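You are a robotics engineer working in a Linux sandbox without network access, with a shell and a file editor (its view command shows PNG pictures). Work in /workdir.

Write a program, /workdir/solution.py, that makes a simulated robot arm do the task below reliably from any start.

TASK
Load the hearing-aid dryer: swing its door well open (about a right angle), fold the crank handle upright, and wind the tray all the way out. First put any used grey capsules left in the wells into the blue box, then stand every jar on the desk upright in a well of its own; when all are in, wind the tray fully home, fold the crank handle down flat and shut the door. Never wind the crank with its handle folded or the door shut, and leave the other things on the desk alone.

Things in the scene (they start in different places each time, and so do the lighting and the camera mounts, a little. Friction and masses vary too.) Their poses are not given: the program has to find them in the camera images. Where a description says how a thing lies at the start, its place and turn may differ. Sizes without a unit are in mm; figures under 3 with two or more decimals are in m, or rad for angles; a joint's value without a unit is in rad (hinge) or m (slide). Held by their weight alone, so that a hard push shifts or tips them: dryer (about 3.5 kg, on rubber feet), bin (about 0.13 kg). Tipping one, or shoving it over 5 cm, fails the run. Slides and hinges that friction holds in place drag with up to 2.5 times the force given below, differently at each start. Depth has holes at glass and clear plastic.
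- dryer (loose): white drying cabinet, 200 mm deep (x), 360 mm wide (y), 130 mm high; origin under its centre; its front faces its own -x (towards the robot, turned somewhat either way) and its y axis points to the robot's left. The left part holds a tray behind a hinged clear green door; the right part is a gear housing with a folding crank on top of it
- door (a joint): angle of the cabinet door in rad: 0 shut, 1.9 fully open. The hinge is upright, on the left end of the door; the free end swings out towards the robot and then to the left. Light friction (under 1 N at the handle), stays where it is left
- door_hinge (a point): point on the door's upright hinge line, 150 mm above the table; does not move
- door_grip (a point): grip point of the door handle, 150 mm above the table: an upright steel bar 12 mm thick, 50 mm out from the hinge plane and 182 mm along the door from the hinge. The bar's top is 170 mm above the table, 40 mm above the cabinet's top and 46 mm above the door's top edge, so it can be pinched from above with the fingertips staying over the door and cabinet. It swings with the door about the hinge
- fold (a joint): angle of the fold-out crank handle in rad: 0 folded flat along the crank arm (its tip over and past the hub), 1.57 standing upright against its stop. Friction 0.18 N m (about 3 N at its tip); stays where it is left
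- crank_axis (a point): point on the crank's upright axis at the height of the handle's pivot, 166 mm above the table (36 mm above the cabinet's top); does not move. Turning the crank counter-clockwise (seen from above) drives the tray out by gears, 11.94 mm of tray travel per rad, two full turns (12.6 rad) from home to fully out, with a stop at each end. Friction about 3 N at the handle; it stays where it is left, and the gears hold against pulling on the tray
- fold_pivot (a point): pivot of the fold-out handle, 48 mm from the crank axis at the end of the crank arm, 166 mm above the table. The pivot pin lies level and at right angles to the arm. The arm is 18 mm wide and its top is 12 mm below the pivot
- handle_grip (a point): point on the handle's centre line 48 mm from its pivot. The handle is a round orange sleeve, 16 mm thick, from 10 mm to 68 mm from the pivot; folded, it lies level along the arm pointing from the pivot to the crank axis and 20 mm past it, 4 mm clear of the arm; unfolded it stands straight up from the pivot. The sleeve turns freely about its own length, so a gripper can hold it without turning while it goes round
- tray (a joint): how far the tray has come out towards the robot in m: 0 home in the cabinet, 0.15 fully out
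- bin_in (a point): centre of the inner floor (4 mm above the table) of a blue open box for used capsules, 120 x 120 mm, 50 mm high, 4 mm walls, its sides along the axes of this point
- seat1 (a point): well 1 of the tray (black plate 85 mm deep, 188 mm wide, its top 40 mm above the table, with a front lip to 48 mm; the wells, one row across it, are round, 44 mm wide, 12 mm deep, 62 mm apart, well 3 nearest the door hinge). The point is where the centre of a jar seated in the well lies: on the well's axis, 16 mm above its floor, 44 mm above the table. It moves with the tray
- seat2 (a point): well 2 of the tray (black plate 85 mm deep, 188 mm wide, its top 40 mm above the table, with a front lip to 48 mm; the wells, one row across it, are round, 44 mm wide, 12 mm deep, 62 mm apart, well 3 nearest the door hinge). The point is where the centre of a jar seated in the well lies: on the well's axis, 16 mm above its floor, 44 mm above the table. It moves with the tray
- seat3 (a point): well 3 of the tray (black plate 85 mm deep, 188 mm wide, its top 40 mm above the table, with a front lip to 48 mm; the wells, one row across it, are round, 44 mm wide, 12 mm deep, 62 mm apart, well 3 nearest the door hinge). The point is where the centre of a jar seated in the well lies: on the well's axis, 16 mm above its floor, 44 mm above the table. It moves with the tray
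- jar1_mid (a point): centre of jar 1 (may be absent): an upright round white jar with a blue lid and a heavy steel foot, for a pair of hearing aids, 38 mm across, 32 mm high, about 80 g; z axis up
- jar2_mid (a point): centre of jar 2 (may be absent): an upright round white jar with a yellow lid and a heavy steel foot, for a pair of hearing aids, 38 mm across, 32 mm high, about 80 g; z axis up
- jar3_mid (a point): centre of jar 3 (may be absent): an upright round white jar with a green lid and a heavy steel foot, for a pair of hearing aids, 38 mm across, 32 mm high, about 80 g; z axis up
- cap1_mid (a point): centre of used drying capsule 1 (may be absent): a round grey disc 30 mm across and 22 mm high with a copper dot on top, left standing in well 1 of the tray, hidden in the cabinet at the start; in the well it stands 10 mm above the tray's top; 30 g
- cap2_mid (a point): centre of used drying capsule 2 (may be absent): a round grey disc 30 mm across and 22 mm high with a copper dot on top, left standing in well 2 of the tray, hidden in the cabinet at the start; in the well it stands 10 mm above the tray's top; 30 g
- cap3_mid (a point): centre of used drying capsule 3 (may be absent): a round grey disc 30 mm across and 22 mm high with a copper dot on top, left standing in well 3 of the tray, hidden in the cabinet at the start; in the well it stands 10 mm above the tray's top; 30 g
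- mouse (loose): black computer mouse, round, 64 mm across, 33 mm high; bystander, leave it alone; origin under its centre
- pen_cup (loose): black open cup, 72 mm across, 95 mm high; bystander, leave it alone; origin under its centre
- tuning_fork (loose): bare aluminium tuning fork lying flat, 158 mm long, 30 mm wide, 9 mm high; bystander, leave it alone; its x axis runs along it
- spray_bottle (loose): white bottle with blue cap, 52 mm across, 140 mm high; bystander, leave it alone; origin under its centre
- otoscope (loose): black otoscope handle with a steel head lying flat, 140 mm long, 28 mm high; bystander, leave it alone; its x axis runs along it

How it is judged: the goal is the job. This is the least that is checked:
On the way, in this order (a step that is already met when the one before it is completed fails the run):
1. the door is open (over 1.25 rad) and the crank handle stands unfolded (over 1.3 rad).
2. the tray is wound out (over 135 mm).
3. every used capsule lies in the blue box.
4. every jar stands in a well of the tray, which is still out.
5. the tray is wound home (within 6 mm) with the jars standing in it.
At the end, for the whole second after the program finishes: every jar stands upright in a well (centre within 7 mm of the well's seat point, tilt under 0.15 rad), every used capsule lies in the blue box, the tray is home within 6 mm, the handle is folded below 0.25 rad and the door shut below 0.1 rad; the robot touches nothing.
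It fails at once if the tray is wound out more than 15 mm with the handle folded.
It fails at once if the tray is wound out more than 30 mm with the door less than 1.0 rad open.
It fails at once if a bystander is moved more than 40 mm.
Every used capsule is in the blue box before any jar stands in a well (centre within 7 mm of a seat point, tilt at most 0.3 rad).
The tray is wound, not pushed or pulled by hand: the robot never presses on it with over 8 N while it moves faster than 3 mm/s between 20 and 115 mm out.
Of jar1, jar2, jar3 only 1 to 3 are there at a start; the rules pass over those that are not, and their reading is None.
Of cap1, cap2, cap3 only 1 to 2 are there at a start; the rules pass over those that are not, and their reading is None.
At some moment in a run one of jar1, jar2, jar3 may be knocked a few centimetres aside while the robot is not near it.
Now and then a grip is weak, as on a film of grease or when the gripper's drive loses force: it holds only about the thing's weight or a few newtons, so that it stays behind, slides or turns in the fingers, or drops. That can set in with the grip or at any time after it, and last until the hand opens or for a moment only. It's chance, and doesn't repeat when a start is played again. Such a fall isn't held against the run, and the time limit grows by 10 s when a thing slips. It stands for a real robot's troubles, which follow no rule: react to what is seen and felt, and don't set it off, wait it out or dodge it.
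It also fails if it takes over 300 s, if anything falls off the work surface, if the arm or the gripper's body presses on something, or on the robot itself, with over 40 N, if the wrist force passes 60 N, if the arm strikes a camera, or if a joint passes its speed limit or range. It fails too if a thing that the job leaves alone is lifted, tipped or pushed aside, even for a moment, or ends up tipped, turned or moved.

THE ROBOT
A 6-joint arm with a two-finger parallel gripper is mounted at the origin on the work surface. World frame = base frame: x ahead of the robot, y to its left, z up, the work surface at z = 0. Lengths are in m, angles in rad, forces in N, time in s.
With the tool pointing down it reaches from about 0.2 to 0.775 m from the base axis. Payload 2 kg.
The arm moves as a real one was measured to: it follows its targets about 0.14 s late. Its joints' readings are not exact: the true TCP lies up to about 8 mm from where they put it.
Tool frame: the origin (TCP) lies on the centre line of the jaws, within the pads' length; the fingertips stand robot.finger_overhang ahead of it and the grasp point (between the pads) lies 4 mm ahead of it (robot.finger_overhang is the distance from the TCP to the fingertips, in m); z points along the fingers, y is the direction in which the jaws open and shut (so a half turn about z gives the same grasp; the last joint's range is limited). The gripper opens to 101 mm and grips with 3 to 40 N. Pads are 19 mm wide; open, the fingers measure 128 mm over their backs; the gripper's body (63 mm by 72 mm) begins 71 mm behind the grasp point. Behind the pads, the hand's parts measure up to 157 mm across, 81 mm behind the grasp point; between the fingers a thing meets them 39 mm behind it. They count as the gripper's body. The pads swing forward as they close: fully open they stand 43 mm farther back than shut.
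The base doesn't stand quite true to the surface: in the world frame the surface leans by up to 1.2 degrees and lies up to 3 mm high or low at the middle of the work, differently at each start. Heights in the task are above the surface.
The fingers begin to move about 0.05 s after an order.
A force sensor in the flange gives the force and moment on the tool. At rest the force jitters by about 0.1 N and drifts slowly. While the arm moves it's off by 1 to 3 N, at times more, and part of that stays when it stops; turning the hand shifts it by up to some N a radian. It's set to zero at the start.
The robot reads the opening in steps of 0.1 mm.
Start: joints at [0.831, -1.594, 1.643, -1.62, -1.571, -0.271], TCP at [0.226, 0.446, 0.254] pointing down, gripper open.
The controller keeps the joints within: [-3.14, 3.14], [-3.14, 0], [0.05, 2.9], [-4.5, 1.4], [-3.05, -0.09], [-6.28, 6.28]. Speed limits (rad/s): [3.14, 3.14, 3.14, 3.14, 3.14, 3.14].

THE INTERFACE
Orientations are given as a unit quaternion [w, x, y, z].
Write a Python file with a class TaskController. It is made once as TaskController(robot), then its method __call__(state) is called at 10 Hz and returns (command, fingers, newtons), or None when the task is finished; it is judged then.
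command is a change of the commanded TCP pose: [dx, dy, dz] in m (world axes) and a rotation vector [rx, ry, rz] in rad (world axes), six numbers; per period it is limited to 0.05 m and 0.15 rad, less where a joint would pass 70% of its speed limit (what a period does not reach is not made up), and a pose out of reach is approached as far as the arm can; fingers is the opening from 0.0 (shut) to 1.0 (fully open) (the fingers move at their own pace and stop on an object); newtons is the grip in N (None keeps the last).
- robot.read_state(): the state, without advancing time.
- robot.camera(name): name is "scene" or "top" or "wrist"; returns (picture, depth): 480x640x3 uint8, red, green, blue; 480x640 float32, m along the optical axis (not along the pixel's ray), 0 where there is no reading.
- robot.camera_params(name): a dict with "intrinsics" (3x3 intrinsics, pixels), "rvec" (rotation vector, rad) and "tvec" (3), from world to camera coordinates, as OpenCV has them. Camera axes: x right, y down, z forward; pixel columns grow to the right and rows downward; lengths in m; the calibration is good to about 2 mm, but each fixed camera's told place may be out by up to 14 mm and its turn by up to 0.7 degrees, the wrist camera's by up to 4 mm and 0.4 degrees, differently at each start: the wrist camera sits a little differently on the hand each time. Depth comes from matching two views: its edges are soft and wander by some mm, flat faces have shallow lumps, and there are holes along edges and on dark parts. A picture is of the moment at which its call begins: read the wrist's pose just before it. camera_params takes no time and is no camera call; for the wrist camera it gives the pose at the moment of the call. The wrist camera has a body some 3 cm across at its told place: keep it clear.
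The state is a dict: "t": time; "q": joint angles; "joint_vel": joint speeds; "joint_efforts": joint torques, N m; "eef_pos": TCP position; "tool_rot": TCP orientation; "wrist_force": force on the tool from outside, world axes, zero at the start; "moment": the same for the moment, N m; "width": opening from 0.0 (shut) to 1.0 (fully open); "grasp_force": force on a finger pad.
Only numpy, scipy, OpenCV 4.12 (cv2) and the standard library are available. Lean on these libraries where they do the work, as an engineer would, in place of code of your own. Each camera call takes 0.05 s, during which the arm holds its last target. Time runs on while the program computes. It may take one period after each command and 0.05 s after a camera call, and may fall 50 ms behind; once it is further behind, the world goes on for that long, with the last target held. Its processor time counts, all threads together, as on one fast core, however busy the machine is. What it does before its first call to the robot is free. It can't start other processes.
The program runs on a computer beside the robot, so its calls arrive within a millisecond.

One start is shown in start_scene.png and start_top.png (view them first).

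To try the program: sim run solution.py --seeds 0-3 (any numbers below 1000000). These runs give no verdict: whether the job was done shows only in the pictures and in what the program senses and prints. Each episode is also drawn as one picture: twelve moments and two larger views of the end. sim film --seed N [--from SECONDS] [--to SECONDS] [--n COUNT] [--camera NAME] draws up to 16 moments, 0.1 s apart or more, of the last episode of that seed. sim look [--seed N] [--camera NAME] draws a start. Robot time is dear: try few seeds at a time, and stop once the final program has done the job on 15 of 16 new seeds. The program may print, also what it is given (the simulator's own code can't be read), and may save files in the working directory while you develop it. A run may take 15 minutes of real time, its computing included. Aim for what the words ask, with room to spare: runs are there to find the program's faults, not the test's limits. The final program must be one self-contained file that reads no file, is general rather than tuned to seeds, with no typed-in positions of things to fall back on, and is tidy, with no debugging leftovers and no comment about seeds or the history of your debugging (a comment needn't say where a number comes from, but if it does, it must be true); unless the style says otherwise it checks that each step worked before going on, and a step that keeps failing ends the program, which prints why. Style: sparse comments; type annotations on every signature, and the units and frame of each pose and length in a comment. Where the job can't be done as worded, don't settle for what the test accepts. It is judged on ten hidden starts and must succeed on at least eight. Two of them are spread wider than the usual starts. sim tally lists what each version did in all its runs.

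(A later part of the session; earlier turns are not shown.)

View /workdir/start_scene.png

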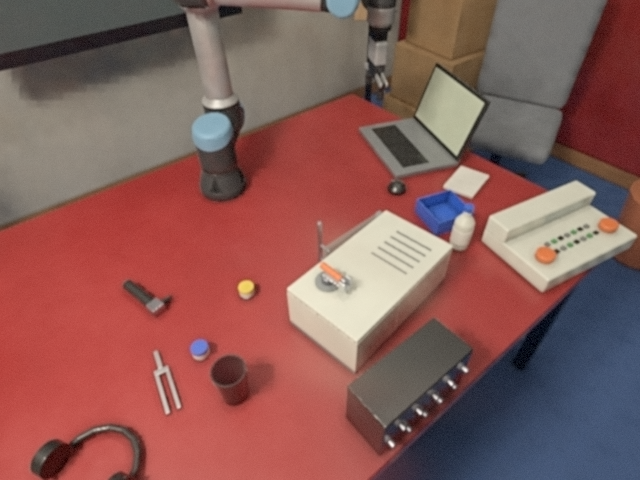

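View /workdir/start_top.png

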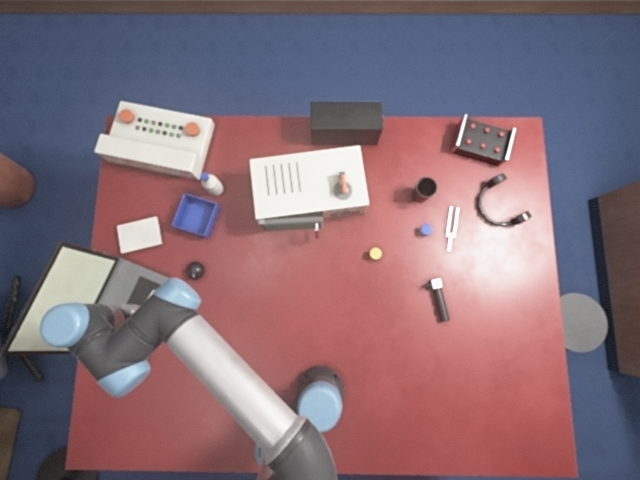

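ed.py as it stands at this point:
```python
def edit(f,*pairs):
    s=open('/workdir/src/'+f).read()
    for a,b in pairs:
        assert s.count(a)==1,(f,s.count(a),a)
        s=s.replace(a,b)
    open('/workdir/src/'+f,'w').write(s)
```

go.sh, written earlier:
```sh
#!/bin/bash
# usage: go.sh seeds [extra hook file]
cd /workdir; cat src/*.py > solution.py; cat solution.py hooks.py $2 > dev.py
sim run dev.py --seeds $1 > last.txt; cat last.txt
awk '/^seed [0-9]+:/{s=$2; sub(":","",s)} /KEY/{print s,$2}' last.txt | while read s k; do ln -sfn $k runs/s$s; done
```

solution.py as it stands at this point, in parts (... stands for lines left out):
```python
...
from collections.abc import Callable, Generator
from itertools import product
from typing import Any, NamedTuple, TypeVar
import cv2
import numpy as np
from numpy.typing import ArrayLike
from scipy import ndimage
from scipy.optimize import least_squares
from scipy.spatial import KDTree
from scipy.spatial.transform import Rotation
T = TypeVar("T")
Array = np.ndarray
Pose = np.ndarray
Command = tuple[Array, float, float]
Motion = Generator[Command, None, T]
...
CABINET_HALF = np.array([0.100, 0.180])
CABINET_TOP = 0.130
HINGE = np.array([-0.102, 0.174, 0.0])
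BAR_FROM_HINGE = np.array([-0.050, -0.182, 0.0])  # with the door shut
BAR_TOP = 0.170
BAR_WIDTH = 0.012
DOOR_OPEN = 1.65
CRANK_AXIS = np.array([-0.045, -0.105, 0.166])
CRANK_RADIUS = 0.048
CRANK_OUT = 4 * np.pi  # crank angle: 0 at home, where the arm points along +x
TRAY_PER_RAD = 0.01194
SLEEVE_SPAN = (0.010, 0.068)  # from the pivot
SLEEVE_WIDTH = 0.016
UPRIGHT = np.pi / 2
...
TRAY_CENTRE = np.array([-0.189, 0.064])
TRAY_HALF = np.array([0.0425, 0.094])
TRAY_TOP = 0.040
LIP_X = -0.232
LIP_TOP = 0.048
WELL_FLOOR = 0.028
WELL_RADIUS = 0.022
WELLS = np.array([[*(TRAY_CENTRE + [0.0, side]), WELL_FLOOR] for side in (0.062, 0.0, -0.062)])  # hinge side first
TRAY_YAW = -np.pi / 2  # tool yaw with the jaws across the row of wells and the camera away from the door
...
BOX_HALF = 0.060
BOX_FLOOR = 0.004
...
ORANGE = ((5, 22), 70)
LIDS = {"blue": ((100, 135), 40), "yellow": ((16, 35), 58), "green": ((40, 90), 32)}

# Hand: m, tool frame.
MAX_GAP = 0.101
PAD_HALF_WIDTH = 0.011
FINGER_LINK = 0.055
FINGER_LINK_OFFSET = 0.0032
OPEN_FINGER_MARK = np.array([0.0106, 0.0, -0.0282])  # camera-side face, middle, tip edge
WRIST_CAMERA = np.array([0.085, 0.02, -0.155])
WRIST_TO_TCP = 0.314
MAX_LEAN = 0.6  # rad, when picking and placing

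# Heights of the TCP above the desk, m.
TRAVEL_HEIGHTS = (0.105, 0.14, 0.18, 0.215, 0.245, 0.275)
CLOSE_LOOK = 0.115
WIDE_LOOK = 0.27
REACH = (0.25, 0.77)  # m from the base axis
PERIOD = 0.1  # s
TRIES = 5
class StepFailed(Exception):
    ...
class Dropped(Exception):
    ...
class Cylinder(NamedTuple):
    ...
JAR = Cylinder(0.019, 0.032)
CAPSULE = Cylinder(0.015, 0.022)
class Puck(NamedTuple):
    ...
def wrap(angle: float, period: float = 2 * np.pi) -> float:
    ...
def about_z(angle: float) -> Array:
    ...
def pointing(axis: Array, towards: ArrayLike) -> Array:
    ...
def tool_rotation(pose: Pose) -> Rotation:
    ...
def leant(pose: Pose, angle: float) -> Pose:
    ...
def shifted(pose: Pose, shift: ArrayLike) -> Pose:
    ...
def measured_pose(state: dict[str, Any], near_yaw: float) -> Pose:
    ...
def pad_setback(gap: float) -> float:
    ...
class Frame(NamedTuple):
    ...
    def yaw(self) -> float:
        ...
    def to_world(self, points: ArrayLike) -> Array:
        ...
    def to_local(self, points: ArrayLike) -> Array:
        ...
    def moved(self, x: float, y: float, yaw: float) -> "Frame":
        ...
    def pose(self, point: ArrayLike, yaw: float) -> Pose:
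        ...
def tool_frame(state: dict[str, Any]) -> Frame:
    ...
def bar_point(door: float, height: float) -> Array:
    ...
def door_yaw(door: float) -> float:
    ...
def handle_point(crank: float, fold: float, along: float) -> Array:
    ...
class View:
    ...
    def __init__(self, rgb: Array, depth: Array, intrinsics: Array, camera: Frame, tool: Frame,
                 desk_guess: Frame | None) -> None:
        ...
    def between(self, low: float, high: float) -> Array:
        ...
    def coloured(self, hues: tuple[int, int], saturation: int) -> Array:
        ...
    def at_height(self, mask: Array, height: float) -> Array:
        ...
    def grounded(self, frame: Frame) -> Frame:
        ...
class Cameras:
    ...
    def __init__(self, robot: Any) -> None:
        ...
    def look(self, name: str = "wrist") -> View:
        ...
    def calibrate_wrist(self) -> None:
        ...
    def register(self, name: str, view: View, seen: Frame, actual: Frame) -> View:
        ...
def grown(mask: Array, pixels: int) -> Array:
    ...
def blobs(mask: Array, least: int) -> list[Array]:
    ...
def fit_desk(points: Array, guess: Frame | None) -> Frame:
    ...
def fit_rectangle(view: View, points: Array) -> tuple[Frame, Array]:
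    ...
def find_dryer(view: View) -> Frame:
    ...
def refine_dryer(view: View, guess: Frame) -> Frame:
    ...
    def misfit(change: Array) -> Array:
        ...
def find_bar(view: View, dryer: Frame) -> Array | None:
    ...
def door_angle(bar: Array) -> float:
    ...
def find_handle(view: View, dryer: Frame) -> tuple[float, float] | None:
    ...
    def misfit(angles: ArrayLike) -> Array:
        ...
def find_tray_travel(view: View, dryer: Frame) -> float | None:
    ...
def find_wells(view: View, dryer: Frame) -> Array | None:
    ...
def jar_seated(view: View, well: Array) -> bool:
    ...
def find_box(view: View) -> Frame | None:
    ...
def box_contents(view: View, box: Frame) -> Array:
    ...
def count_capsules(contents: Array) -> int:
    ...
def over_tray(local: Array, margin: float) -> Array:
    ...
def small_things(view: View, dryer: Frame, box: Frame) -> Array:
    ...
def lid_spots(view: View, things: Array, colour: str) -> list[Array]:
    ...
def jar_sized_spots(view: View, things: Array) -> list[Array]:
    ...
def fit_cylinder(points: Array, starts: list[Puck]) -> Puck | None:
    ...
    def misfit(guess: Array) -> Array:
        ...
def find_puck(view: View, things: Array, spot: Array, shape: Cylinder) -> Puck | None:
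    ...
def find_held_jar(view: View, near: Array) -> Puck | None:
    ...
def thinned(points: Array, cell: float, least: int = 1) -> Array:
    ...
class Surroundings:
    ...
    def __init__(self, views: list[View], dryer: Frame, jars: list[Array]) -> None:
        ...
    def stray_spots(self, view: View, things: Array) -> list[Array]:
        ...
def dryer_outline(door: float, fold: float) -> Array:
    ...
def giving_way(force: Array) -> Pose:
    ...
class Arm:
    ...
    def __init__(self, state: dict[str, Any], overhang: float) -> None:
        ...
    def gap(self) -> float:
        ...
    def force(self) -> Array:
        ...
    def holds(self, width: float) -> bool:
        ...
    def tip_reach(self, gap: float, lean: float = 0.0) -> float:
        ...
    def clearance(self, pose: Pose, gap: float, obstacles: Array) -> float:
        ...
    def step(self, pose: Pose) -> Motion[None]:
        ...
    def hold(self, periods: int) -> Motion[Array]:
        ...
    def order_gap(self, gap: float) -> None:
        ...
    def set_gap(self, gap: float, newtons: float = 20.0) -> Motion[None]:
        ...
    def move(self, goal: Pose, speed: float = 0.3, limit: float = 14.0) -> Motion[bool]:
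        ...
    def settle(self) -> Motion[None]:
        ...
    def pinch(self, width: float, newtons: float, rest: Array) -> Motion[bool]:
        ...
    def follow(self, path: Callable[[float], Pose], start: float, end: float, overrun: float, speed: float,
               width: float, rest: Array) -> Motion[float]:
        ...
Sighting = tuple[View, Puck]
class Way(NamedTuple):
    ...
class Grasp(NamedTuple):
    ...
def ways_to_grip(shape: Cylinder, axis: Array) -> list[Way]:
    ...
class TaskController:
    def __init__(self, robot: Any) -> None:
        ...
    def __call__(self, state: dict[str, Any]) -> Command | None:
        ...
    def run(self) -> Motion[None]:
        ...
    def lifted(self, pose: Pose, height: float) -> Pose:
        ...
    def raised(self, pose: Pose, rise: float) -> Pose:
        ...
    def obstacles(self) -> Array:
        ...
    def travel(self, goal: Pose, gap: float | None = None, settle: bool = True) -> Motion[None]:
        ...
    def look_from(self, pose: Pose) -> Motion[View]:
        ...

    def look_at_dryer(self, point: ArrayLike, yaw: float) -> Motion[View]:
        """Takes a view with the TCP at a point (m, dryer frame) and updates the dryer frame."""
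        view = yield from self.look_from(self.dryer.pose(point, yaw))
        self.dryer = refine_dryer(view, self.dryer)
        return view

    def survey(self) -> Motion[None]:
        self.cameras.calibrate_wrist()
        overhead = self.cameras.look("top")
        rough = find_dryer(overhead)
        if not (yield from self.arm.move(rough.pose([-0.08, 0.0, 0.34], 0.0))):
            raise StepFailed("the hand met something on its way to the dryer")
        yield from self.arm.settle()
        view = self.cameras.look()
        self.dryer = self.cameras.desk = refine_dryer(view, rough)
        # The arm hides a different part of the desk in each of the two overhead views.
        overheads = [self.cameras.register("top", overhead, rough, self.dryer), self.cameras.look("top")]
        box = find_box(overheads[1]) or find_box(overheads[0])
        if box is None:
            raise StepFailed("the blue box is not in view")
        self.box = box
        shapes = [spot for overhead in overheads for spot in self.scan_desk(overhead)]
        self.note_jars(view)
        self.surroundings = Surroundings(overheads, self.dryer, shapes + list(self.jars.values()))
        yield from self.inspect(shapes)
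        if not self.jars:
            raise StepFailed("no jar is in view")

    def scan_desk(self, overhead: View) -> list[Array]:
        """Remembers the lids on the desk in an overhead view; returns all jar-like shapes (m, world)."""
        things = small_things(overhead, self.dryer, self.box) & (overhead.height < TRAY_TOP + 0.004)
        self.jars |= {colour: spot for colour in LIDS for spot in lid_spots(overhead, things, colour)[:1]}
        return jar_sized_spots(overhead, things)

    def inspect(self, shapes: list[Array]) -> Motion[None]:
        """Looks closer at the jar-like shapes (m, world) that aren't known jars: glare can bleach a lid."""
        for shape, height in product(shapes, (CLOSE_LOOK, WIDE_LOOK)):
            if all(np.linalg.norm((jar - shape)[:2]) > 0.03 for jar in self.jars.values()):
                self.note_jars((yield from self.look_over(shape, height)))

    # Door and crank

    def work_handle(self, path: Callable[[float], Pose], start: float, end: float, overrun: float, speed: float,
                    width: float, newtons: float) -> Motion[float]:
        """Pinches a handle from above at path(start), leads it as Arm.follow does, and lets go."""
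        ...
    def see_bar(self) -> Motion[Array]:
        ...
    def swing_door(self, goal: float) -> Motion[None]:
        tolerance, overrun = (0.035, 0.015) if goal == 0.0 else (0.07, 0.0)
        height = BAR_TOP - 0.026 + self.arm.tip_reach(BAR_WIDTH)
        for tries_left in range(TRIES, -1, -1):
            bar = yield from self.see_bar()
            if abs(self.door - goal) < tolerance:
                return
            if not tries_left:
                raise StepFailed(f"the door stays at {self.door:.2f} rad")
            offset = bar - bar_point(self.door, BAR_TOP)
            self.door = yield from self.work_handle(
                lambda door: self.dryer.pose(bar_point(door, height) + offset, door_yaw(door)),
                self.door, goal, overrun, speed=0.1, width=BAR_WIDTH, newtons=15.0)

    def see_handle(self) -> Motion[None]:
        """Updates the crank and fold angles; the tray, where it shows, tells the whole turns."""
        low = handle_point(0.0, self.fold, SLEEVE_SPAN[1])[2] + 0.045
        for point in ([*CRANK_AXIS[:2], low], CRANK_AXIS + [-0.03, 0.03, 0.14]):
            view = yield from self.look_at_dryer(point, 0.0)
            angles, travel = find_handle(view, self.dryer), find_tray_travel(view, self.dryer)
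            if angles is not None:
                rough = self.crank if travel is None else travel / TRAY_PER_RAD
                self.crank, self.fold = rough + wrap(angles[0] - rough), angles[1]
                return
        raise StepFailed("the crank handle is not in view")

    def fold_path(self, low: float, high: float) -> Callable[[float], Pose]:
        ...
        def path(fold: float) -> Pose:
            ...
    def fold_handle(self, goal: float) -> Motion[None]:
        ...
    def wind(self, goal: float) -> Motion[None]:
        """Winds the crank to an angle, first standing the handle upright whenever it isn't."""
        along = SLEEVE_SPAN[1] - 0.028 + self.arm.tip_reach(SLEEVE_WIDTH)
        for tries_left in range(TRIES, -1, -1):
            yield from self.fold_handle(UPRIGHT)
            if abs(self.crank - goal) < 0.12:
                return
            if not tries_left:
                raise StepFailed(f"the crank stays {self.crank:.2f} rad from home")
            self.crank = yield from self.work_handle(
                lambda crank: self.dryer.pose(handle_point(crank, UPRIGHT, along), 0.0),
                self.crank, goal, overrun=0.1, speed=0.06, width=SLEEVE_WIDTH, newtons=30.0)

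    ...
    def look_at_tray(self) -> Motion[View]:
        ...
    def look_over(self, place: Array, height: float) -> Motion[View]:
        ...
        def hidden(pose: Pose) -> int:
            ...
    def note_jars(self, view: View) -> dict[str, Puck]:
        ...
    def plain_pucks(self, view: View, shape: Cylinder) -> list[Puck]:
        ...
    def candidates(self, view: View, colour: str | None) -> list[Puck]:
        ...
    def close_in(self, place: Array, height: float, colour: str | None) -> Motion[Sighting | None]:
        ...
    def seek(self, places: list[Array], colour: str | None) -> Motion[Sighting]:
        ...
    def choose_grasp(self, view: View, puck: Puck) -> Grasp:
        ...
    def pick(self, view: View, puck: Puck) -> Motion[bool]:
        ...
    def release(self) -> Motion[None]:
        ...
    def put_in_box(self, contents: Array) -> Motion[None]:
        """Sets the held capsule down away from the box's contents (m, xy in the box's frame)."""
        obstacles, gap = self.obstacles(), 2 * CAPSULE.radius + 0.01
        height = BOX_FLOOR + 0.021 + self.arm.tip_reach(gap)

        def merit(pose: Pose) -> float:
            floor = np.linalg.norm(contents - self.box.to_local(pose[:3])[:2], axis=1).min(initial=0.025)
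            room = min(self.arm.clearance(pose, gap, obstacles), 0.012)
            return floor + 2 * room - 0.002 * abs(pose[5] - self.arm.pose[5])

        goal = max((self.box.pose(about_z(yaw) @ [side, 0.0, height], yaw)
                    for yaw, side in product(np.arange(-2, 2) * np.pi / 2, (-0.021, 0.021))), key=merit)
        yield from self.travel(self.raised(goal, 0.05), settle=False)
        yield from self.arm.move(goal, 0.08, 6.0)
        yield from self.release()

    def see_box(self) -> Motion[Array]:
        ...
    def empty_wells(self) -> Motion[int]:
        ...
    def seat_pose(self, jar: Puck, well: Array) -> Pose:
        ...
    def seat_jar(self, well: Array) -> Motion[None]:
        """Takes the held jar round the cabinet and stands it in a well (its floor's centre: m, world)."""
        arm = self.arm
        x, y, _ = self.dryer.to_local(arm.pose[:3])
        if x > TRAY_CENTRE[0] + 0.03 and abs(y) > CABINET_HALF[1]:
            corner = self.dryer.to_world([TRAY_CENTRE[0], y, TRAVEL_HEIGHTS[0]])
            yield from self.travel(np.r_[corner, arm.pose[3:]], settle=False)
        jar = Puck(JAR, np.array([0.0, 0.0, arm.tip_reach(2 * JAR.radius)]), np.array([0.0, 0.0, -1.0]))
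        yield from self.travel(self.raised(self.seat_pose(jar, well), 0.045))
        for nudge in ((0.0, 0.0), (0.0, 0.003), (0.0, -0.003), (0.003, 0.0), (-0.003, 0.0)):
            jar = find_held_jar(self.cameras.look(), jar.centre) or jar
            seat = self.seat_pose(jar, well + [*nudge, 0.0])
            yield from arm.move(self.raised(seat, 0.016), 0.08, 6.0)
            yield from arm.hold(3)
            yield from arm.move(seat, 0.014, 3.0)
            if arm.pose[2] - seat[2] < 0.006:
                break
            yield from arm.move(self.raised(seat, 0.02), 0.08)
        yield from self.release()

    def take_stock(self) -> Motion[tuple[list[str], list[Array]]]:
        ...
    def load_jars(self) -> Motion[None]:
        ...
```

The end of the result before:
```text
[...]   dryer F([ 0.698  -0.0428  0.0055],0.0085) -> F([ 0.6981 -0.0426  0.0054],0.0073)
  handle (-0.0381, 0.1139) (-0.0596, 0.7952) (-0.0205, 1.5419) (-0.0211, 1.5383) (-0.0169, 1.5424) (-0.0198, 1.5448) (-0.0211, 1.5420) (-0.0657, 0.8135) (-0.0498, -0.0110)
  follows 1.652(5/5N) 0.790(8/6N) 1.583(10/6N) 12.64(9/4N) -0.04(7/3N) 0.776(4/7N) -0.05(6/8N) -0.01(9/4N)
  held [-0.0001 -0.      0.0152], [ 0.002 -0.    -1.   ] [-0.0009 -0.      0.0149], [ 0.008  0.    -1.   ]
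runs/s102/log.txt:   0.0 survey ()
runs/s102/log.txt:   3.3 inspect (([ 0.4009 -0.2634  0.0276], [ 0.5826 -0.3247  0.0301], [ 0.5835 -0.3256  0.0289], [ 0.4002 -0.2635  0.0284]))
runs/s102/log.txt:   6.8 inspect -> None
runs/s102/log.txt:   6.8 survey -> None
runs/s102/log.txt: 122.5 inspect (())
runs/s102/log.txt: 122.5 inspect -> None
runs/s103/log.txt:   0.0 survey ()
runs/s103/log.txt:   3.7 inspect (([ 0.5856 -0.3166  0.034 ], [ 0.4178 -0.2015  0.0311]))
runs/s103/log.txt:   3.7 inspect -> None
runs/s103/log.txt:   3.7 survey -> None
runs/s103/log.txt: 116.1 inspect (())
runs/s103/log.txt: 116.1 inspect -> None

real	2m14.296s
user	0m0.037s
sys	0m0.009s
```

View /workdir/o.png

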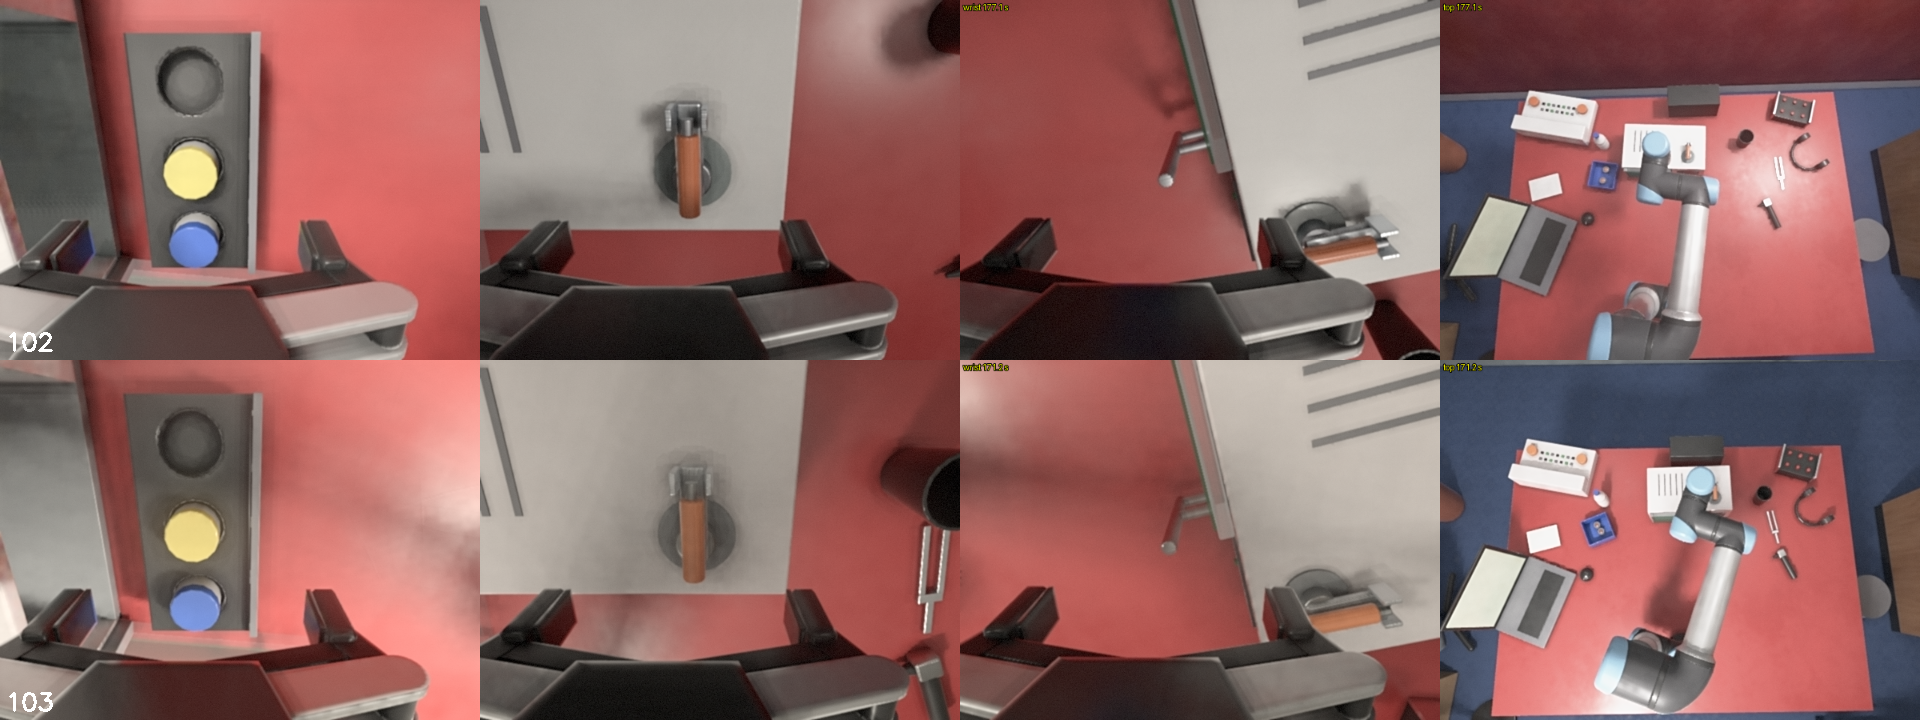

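```bash
cd /workdir; python3 - <<'E'
from ed import edit
edit('e_task.py',
('''        shapes = [spot for overhead in overheads for spot in self.scan_desk(overhead)]
        self.note_jars(view)
        self.surroundings = Surroundings(overheads, self.dryer, shapes + list(self.jars.values()))
        yield from self.inspect(shapes)
''','''        suspects = [spot for overhead in overheads for spot in self.scan_desk(overhead)]
        self.note_jars(view)
        self.surroundings = Surroundings(overheads, self.dryer, suspects + list(self.jars.values()))
        yield from self.inspect(suspects)
'''),
('''        """Remembers the lids on the desk in an overhead view; returns all jar-like shapes (m, world)."""''','''        """Spots (m, world) on the desk with a jar's size or a lid's colour; those with both are jars."""'''),
('''        self.jars |= {colour: spot for colour in LIDS for spot in lid_spots(overhead, things, colour)[:1]}
        return jar_sized_spots(overhead, things)
''','''        shapes = jar_sized_spots(overhead, things)
        lids = [(colour, spot) for colour in LIDS for spot in lid_spots(overhead, things, colour)]
        self.jars |= {colour: lid for (colour, lid), shape in product(lids, shapes)
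                      if np.linalg.norm(lid - shape) < 0.01}
        return shapes + [lid for _, lid in lids]
'''),
('''    def inspect(self, shapes: list[Array]) -> Motion[None]:
        """Looks closer at the jar-like shapes (m, world) that aren't known jars: glare can bleach a lid."""
        for shape, height in product(shapes, (CLOSE_LOOK, WIDE_LOOK)):
            if all(np.linalg.norm((jar - shape)[:2]) > 0.03 for jar in self.jars.values()):
                self.note_jars((yield from self.look_over(shape, height)))
''','''    def inspect(self, suspects: list[Array]) -> Motion[None]:
        """Looks closer at the spots (m, world) that aren't known jars: glare can bleach a lid."""
        for (index, spot), height in product(enumerate(suspects), (CLOSE_LOOK, WIDE_LOOK)):
            if all(np.linalg.norm((known - spot)[:2]) > 0.03 for known in [*self.jars.values(), *suspects[:index]]):
                self.note_jars((yield from self.look_over(spot, height)))
'''),
('''    def survey(self) -> Motion[None]:
''','''    # Survey

    def survey(self) -> Motion[None]:
        """Finds the dryer, the box, the jars and the things to keep clear of."""
'''),
('''        tolerance, overrun = (0.035, 0.015) if goal == 0.0 else (0.07, 0.0)
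        height = BAR_TOP - 0.026 + self.arm.tip_reach(BAR_WIDTH)
''','''        tolerance, overrun = (0.035, 0.015) if goal == 0.0 else (0.07, 0.0)  # rad
        height = BAR_TOP - 0.026 + self.arm.tip_reach(BAR_WIDTH)  # of the TCP, m
'''),
('''SLEEVE_SPAN[1])[2] + 0.045
''','''SLEEVE_SPAN[1])[2] + 0.045  # height of the TCP, m
'''),
('''- 0.028 + self.arm.tip_reach(SLEEVE_WIDTH)
''','''- 0.028 + self.arm.tip_reach(SLEEVE_WIDTH)  # m from the pivot to the TCP
'''),
('''BOX_FLOOR + 0.021 + self.arm.tip_reach(gap)
''','''BOX_FLOOR + 0.021 + self.arm.tip_reach(gap)  # of the TCP, m
'''),
('''(0.003, 0.0), (-0.003, 0.0)):
''','''(0.003, 0.0), (-0.003, 0.0)):  # m, world
'''))
edit('a_base.py',("# camera-side face, middle, tip edge","# their camera-side face: x, mid y, 97th centile of z"),
("# their camera","# fingers' camera"))
E
cat src/*.py > solution.py; awk 'length>120{print FILENAME":"FNR": "length}' solution.py; wc -l solution.py; python3 - <<'E'
import ast,re
s=open('/workdir/solution.py').read(); t=ast.parse(s)
for n in ast.walk(t):
    if isinstance(n,ast.FunctionDef):
        if n.returns is None or any(a.annotation is None for a in n.args.args if a.arg!='self'): print('unannotated',n.name)
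        if len(re.findall(r'\b'+n.name+r'\b',s))<2: print('unused',n.name)
for c in re.findall(r'^([A-Z_]+) =',s,re.M):
    if len(re.findall(r'\b'+c+r'\b',s))<2: print('unused',c)
E
sed -n '/^def giving_way/,/def work_handle/p' solution.py; time sim run solution.py --seeds 200-203
```

```text
1213 solution.py
unused __call__
def giving_way(force: Array) -> Pose:
    """One period's change of pose that yields to a force (N, world) beyond the sensor's noise."""
    size = np.linalg.norm(force) + 1e-9
    return np.r_[5e-5 * max(size - 1.5, 0.0) * force / size, 0.0, 0.0, 0.0]


class Arm:
    """Motions of the arm and hand, as generators of one command a period."""

    def __init__(self, state: dict[str, Any], overhang: float) -> None:
        self.state = state
        self.overhang = overhang  # m, from the TCP to the shut fingertips
        self.pose = measured_pose(state, 0.0)  # as commanded
        self.load: float | None = None  # m, width of the carried thing
        self.opening = 1.0
        self.newtons = 20.0

    @property
    def gap(self) -> float:
        """Distance between the pads, m."""
        return self.state["width"] * MAX_GAP

    @property
    def force(self) -> Array:
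        """Force on the tool, N, world axes."""
        return np.array(self.state["wrist_force"], float)

    def holds(self, width: float) -> bool:
        """Whether the jaws have stopped on something of this width (m)."""
        return -0.004 < self.gap - width < 0.005

    def tip_reach(self, gap: float, lean: float = 0.0) -> float:
        """How far (m) the fingertips reach below the TCP at this gap (m) and lean."""
        return (self.overhang - pad_setback(gap)) * np.cos(lean) + PAD_HALF_WIDTH * abs(np.sin(lean))

    def clearance(self, pose: Pose, gap: float, obstacles: Array) -> float:
        """Least distance (m) from points (m, world) to the hand coming along its z to this pose."""
        tip, half = self.tip_reach(gap), gap / 2
        boxes = np.array([  # m, tool frame: extent along -x, +x, -y, +y, +z
            [PAD_HALF_WIDTH, PAD_HALF_WIDTH, half + 0.014, half + 0.014, tip],  # pads
            [PAD_HALF_WIDTH, PAD_HALF_WIDTH, half + 0.019, half + 0.019, tip - 0.028],  # knuckles
            [0.016, 0.016, half + 0.030, half + 0.030, tip - 0.042],  # links
            [0.036, 0.036, 0.038, 0.038, -0.067],  # body
            [0.000, 0.105, 0.020, 0.045, -0.135],  # camera
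        ])
        if self.load:
            boxes = np.vstack([boxes, [JAR.radius] * 4 + [tip + 0.02]])
        local = tool_rotation(pose).apply(obstacles - pose[:3], inverse=True)
        x, y, z = local[np.abs(local[:, :2]).max(axis=1) < 0.15].T
        return float((np.array([-x, x, -y, y, z]) - boxes[:, :, None]).max(axis=1).min(initial=0.04))

    def step(self, pose: Pose) -> Motion[None]:
        turn = (tool_rotation(pose) * tool_rotation(self.pose).inv()).as_rotvec()
        command = np.r_[pose[:3] - self.pose[:3], turn]
        self.pose = pose.copy()
        yield command, self.opening, self.newtons
        if self.load and self.gap < self.load - 0.01:
            self.load = None
            raise Dropped

    def hold(self, periods: int) -> Motion[Array]:
        """Stays put; returns the mean force."""
        forces = []
        for _ in range(periods):
            yield from self.step(self.pose)
            forces.append(self.force)
        return np.mean(forces, axis=0)

    def order_gap(self, gap: float) -> None:
        self.opening = gap / MAX_GAP

    def set_gap(self, gap: float, newtons: float = 20.0) -> Motion[None]:
        """Moves the fingers towards a gap (m) until they stand still."""
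        self.order_gap(gap)
        self.newtons = newtons
        for count in range(25):
            before = self.gap
            if abs(before - gap) < 0.0005:
                return
            yield from self.step(self.pose)
            if count >= 2 and abs(self.gap - before) < 0.0003:
                return

    def move(self, goal: Pose, speed: float = 0.3, limit: float = 14.0) -> Motion[bool]:
        """Straight move at up to `speed` m/s; backs off and returns False on meeting `limit` N."""
        start, rest = self.pose, self.force
        distance, turn = np.linalg.norm((goal - start)[:3]), np.linalg.norm((goal - start)[3:])
        duration = max(np.pi / 2 * max(distance / speed, turn / 1.4), 2.0 * np.sqrt(distance))
        for phase in np.linspace(0.0, np.pi, int(np.ceil(duration / PERIOD)) + 1)[1:]:
            yield from self.step(start + (goal - start) * (1 - np.cos(phase)) / 2)
            if np.linalg.norm(self.force - rest) > limit:
                here = measured_pose(self.state, self.pose[5])
                yield from self.step(here + (start - goal) * 0.001 / max(distance, 0.05 * turn))
                yield from self.hold(2)
                return False
        return True

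    def settle(self) -> Motion[None]:
        """Lets the free arm come to rest, and makes up any travel that the controller cut short."""
        goal = self.pose
        for _ in range(3):
            yield from self.hold(4)
            reached = measured_pose(self.state, goal[5])
            if np.abs(reached - goal)[:3].max() < 0.0007 and np.abs(reached - goal)[3:].max() < 0.005:
                return
            self.pose = reached
            yield from self.move(goal)
        raise StepFailed(f"the arm can't reach {goal[:3].round(3)}")

    def pinch(self, width: float, newtons: float, rest: Array) -> Motion[bool]:
        """Closes on a fixed handle of this width (m), letting it centre the hand."""
        for gap in width + np.linspace(0.007, -0.002, 7):
            self.order_gap(gap)
            yield from self.step(self.pose + giving_way(2 * (self.force - rest)))
        yield from self.set_gap(0.0, newtons)
        return self.holds(width)

    def follow(self, path: Callable[[float], Pose], start: float, end: float, overrun: float, speed: float,
               width: float, rest: Array) -> Motion[float]:
        """Leads a held handle of this width (m) along path(angle), giving way to forces across the path.

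        Goes at `speed` m/s, then creeps up to `overrun` rad past `end` feeling for a stop. `rest` is
        the force reading without load. Returns the angle reached.
        """
        sense = np.sign(end - start)
        angle, pace, give, drags = start, 0.0, self.pose - path(start), [4.0]
        while (left := sense * (end - angle)) > -overrun:
            ahead = (path(angle + sense * 0.001) - path(angle))[:3] / 0.001
            radius = np.linalg.norm(ahead)
            lagging = angle - sense * 0.15 * pace / radius
            tangent = (path(lagging + sense * 0.001) - path(lagging))[:3] / (0.001 * radius)
            load = self.force - rest
            drag = -load @ tangent
            to_creep = (left - overrun) * radius
            if drag > (max(np.median(drags[-8:]), 0.0) + 4.0 if to_creep < 0.005 and len(drags) > 5 else 17.0):
                yield from self.step(path(lagging - sense * 0.001 / radius) + give)
                return lagging
            if not self.holds(width) or np.linalg.norm(load) > 25.0:
                return lagging
            if to_creep > 0.005:
                drags.append(drag)
            give += giving_way(load + drag * tangent)
            pace = min(speed, pace + 0.012, (0.004 if overrun else 0.012) + 2.5 * max(to_creep, 0.0))
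            angle += sense * pace * PERIOD / radius
            yield from self.step(path(angle) + give)
        return angle


Sighting = tuple[View, Puck]


class Way(NamedTuple):
    turn: float  # tool yaw
    lean: float  # as in leant()
    width: float  # m, between the pads


class Grasp(NamedTuple):
    pose: Pose
    width: float  # m, between the pads when gripping
    gap: float  # m, between the pads on the way in


def ways_to_grip(shape: Cylinder, axis: Array) -> list[Way]:
    """Ways to grip a cylinder, with turns in the (level) frame of its axis; the first has the best lean."""
    tilt, diameter = np.arccos(np.clip(axis[2], -1.0, 1.0)), 2 * shape.radius
    away = float(np.arctan2(-axis[1], -axis[0]))  # puts the camera opposite the cylinder's top
    if tilt < 0.2:
        return [Way(turn, lean, diameter) for turn, lean in product(np.linspace(-np.pi, np.pi, 25)[1:], (0.0, 0.4))]
    if shape == JAR:
        if tilt > 2.0:
            raise StepFailed("a jar has landed upside down")
        # Leaning one way to pick it and the other way to place it stands a fallen jar up.
        return [Way(away, -share * min(tilt, MAX_LEAN), diameter) for share in (1.0, 0.5, 0.0)]
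    quarters = range(0, 4, 1 if tilt > 1.35 else 2)
    return [Way(wrap(away + quarter * np.pi / 2), lean, shape.length if quarter % 2 else diameter)
            for quarter, lean in product(quarters, (0.0, 0.1, -0.1, 0.25, -0.25, 0.45, -0.45))]


class TaskController:
    def __init__(self, robot: Any) -> None:
        cv2.setNumThreads(1)
        self.arm = Arm(robot.read_state(), float(robot.finger_overhang))
        self.cameras = Cameras(robot)
        self.parked = self.arm.pose.copy()
        self.dryer: Frame
        self.box: Frame
        self.surroundings: Surroundings
        self.door = self.fold = self.crank = 0.0  # rad, as last known
        self.jars: dict[str, Array] = {}  # lid colour -> last known place (m, world)
        self.wells: Array | None = None  # centres of their floors (m, world)
        self.job = self.run()

    def __call__(self, state: dict[str, Any]) -> Command | None:
        self.arm.state = state
        try:
            return next(self.job, None)
        except StepFailed as reason:
            print(f"Stopped: {reason}")
            return None

    def run(self) -> Motion[None]:
        yield from self.survey()
        yield from self.swing_door(DOOR_OPEN)
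        yield from self.wind(CRANK_OUT)
        capsules = yield from self.empty_wells()
        yield from self.load_jars()
        yield from self.wind(0.0)
        yield from self.fold_handle(0.0)
        yield from self.swing_door(0.0)
        print(f"Done: {capsules} capsule(s) in the box, {len(self.jars)} jar(s) in the shut dryer")

    # Getting about

    def lifted(self, pose: Pose, height: float) -> Pose:
        """The pose, raised square to the desk to at least this height (m)."""
        return self.raised(pose, max(0.0, height - self.dryer.to_local(pose[:3])[2]))

    def raised(self, pose: Pose, rise: float) -> Pose:
        """The pose, raised square to the desk by `rise` m."""
        return pose + np.r_[rise * self.dryer.axes[:, 2], 0.0, 0.0, 0.0]

    def obstacles(self) -> Array:
        """Points (m, world) on everything taller than a jar."""
        return np.vstack([self.surroundings.tall, self.dryer.to_world(dryer_outline(self.door, self.fold))])

    def travel(self, goal: Pose, gap: float | None = None, settle: bool = True) -> Motion[None]:
        """Goes up to the lowest clear height, across while setting the gap (m), and down to the goal."""
        arm, obstacles = self.arm, self.obstacles()
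        gaps = [arm.gap] if gap is None else [arm.gap, gap]
        for height in TRAVEL_HEIGHTS:
            across = self.lifted(arm.pose, height), self.lifted(goal, height)
            if all(arm.clearance(pose, each, obstacles) > 0.015 for pose in np.linspace(*across, 16) for each in gaps):
                break
        for pose in (*across, goal):
            if not (yield from arm.move(pose)):
                raise StepFailed("the hand met something on its way")
            if gap is not None:
                arm.order_gap(gap)
        if gap is not None:
            yield from arm.set_gap(gap)
        if settle:
            yield from arm.settle()

    def look_from(self, pose: Pose) -> Motion[View]:
        yield from self.travel(pose, MAX_GAP)
        return self.cameras.look()

    def look_at_dryer(self, point: ArrayLike, yaw: float) -> Motion[View]:
        """Takes a view with the TCP at a point (m, dryer frame) and updates the dryer frame."""
        view = yield from self.look_from(self.dryer.pose(point, yaw))
        self.dryer = refine_dryer(view, self.dryer)
        return view

    # Survey

    def survey(self) -> Motion[None]:
        """Finds the dryer, the box, the jars and the things to keep clear of."""
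        self.cameras.calibrate_wrist()
        overhead = self.cameras.look("top")
        rough = find_dryer(overhead)
        if not (yield from self.arm.move(rough.pose([-0.08, 0.0, 0.34], 0.0))):
            raise StepFailed("the hand met something on its way to the dryer")
        yield from self.arm.settle()
        view = self.cameras.look()
        self.dryer = self.cameras.desk = refine_dryer(view, rough)
        # The arm hides a different part of the desk in each of the two overhead views.
        overheads = [self.cameras.register("top", overhead, rough, self.dryer), self.cameras.look("top")]
        box = find_box(overheads[1]) or find_box(overheads[0])
        if box is None:
            raise StepFailed("the blue box is not in view")
        self.box = box
        suspects = [spot for overhead in overheads for spot in self.scan_desk(overhead)]
        self.note_jars(view)
        self.surroundings = Surroundings(overheads, self.dryer, suspects + list(self.jars.values()))
        yield from self.inspect(suspects)
        if not self.jars:
            raise StepFailed("no jar is in view")

    def scan_desk(self, overhead: View) -> list[Array]:
        """Spots (m, world) on the desk with a jar's size or a lid's colour; those with both are jars."""
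        things = small_things(overhead, self.dryer, self.box) & (overhead.height < TRAY_TOP + 0.004)
        shapes = jar_sized_spots(overhead, things)
        lids = [(colour, spot) for colour in LIDS for spot in lid_spots(overhead, things, colour)]
        self.jars |= {colour: lid for (colour, lid), shape in product(lids, shapes)
                      if np.linalg.norm(lid - shape) < 0.01}
        return shapes + [lid for _, lid in lids]

    def inspect(self, suspects: list[Array]) -> Motion[None]:
        """Looks closer at the spots (m, world) that aren't known jars: glare can bleach a lid."""
        for (index, spot), height in product(enumerate(suspects), (CLOSE_LOOK, WIDE_LOOK)):
            if all(np.linalg.norm((known - spot)[:2]) > 0.03 for known in [*self.jars.values(), *suspects[:index]]):
                self.note_jars((yield from self.look_over(spot, height)))

    # Door and crank

    def work_handle(self, path: Callable[[float], Pose], start: float, end: float, overrun: float, speed: float,
seed 200: ran (183.82 s, 1.77 s of it while the program computed)
  peaks (forces smoothed over 0.04 s; joint_speed as a share of its limit): {'wrist_N': 8.31, 'joint_speed': 0.61}
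  printed:
    Done: 2 capsule(s) in the box, 3 jar(s) in the shut dryer
seed 201: ran (111.92 s, 1.47 s of it while the program computed)
  peaks (forces smoothed over 0.04 s; joint_speed as a share of its limit): {'wrist_N': 7.97, 'joint_speed': 0.53}
  printed:
    Stopped: the yellow jar is not to be found
seed 202: ran (160.79 s, 1.29 s of it while the program computed)
  peaks (forces smoothed over 0.04 s; joint_speed as a share of its limit): {'wrist_N': 12.9, 'joint_speed': 0.56}
  printed:
    Done: 1 capsule(s) in the box, 2 jar(s) in the shut dryer
seed 203: ran (171.96 s, 1.41 s of it while the program computed)
  peaks (forces smoothed over 0.04 s; joint_speed as a share of its limit): {'wrist_N': 10.14, 'joint_speed': 0.58}
  printed:
    Done: 2 capsule(s) in the box, 2 jar(s) in the shut dryer
seed 200 drawn, picture: /workdir/pics/film_37_200.png
seed 201 drawn, picture: /workdir/pics/film_37_201.png
seed 202 drawn, picture: /workdir/pics/film_37_202.png
seed 203 drawn, picture: /workdir/pics/film_37_203.png
4 run

real	2m25.907s
user	0m0.030s
sys	0m0.000s
```

View /workdir/pics/film_37_201.png

```bash
cd /workdir; ./go.sh 201; head -12 runs/s201/log.txt | cut -c1-260;  sed -n '/load_jars ()/,/load_jars ->/p' runs/s201/log.txt | cut -c1-170
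```

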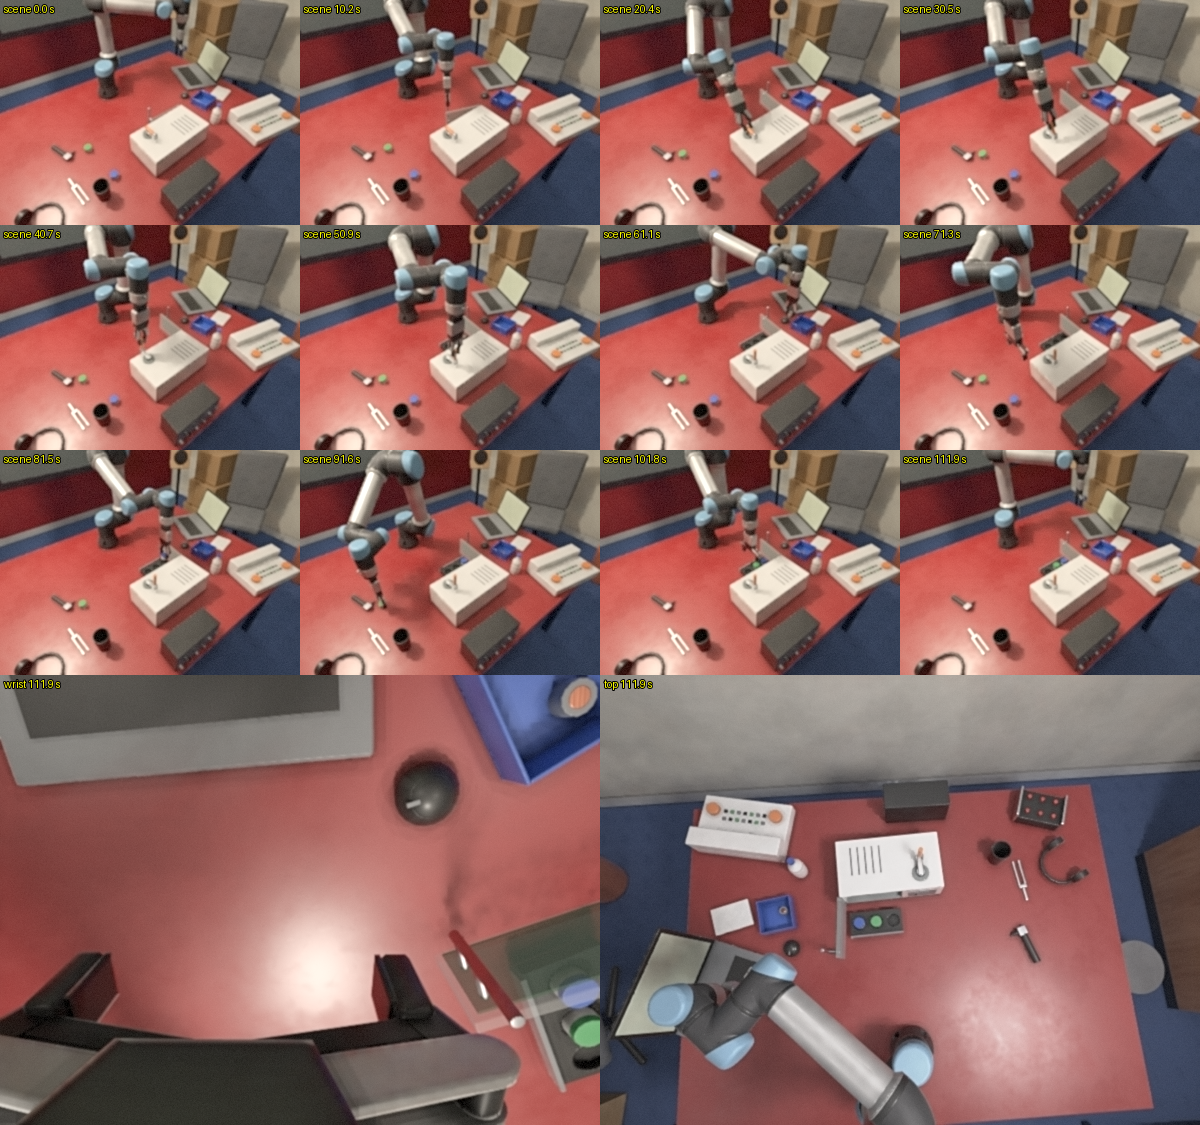

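```text
seed 201: ran (97.09 s, 1.29 s of it while the program computed)
  peaks (forces smoothed over 0.04 s; joint_speed as a share of its limit): {'wrist_N': 7.82, 'joint_speed': 0.53}
  printed:
    KEY 489093
    Stopped: the yellow jar is not to be found
seed 201 drawn, picture: /workdir/pics/film_38_201.png
1 run
   0.0 run ()
   0.0 survey ()
   0.0     refine_dryer v1 F([ 0.6269  0.043  -0.009 ],0.0296) [0.03s]
   0.0     find_dryer v1 F([ 0.6269  0.043  -0.009 ],0.0296) [0.03s]
   3.3     refine_dryer v2 F([0.6382 0.032  0.006 ],0.0210) [0.04s]
   3.3     find_box v4 F([0.5111 0.4585 0.0066],0.1258) [0.01s]
   3.3     find_puck v4 ((0.0190, 0.0320), [ 0.6149 -0.2956  0.0192], [-0.0216 -0.0136  0.9997]) [0.05s]
   3.3     find_puck v4 ((0.0190, 0.0320), [ 0.3926 -0.3258  0.0139], [-0.0248 -0.0278  0.9993]) [0.04s]
   3.3 inspect (([ 0.3953 -0.3263  0.0275], [ 0.6178 -0.2946  0.0337], [ 0.6187 -0.296   0.0349], [ 0.3964 -0.3272  0.0296], [ 0.3948 -0.3251  0.0287], [ 0.6202 -0.3024  0.035 ], [ 0.6175 -0.302   0.0354], [ 0.3962 -0.3269  0.0301]))
   3.3 inspect -> None
   3.3 survey -> None
   3.3 swing_door (1.6500)
  68.2 load_jars ()
  68.2 take_stock ()
  68.7     find_wells v14 [[0.445  0.1561 0.0322] [0.4463 0.0941 0.0314] [0.4476 0.0321 0.0305]] [0.02s]
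  68.7 take_stock -> ((blue, green), ([0.445  0.1561 0.0322], [0.4463 0.0941 0.0314], [0.4476 0.0321 0.0305]))
  68.7 seek (([ 0.6149 -0.2956  0.0192]), blue)
  68.7 close_in ([ 0.6149 -0.2956  0.0192], 0.1150, blue)
  73.1     find_puck v15 ((0.0190, 0.0320), [ 0.6176 -0.2974  0.0171], [-0.0252 -0.0013  0.9997]) [0.04s]
  73.1     find_puck v15 ((0.0190, 0.0320), [ 0.4133 -0.3652  0.0133], [-0.0139 -0.0347  0.9993]) [0.04s]
  73.1     find_puck v15 ((0.0190, 0.0320), [ 0.4133 -0.3652  0.0133], [-0.0096 -0.032   0.9994]) [0.04s]
  73.1 close_in -> (., ((0.0190, 0.0320), [ 0.6176 -0.2974  0.0171], [-0.0252 -0.0013  0.9997]))
  73.1 seek -> (., ((0.0190, 0.0320), [ 0.6176 -0.2974  0.0171], [-0.0252 -0.0013  0.9997]))
  73.1 pick (., ((0.0190, 0.0320), [ 0.6176 -0.2974  0.0171], [-0.0252 -0.0013  0.9997]))
  77.0 pick -> True
  77.0 seat_jar ([0.445  0.1561 0.0322])
  81.5     find_held_jar v16 ((0.0190, 0.0320), [-0.0002 -0.      0.0148], [ 0.0002 -0.     -0.9999]) [0.03s]
  84.6 seat_jar -> None
  84.6 take_stock ()
  86.1     find_wells v17 [[0.4451 0.1565 0.0322] [0.4464 0.0946 0.0314] [0.4477 0.0326 0.0306]] [0.01s]
  86.1     find_puck v17 ((0.0190, 0.0320), [0.4459 0.1551 0.0487], [-0.0166 -0.0157  0.9997]) [0.05s]
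  86.1 take_stock -> ((green, yellow), ([0.4464 0.0946 0.0314], [0.4477 0.0326 0.0306]))
  86.1 seek (([ 0.4133 -0.3652  0.0133]), yellow)
  86.1 close_in ([ 0.4133 -0.3652  0.0133], 0.1150, yellow)
  89.2     find_puck v18 ((0.0190, 0.0320), [ 0.4137 -0.3704  0.014 ], [-0.0196 -0.0037  0.9998]) [0.05s]
  89.2 close_in -> None
  89.2 close_in ([ 0.4133 -0.3652  0.0133], 0.2700, yellow)
  90.7     find_puck v19 ((0.0190, 0.0320), [ 0.4141 -0.3715  0.0144], [-0.0214  0.0017  0.9998]) [0.04s]
  90.7 close_in -> None
  95.7 END
```

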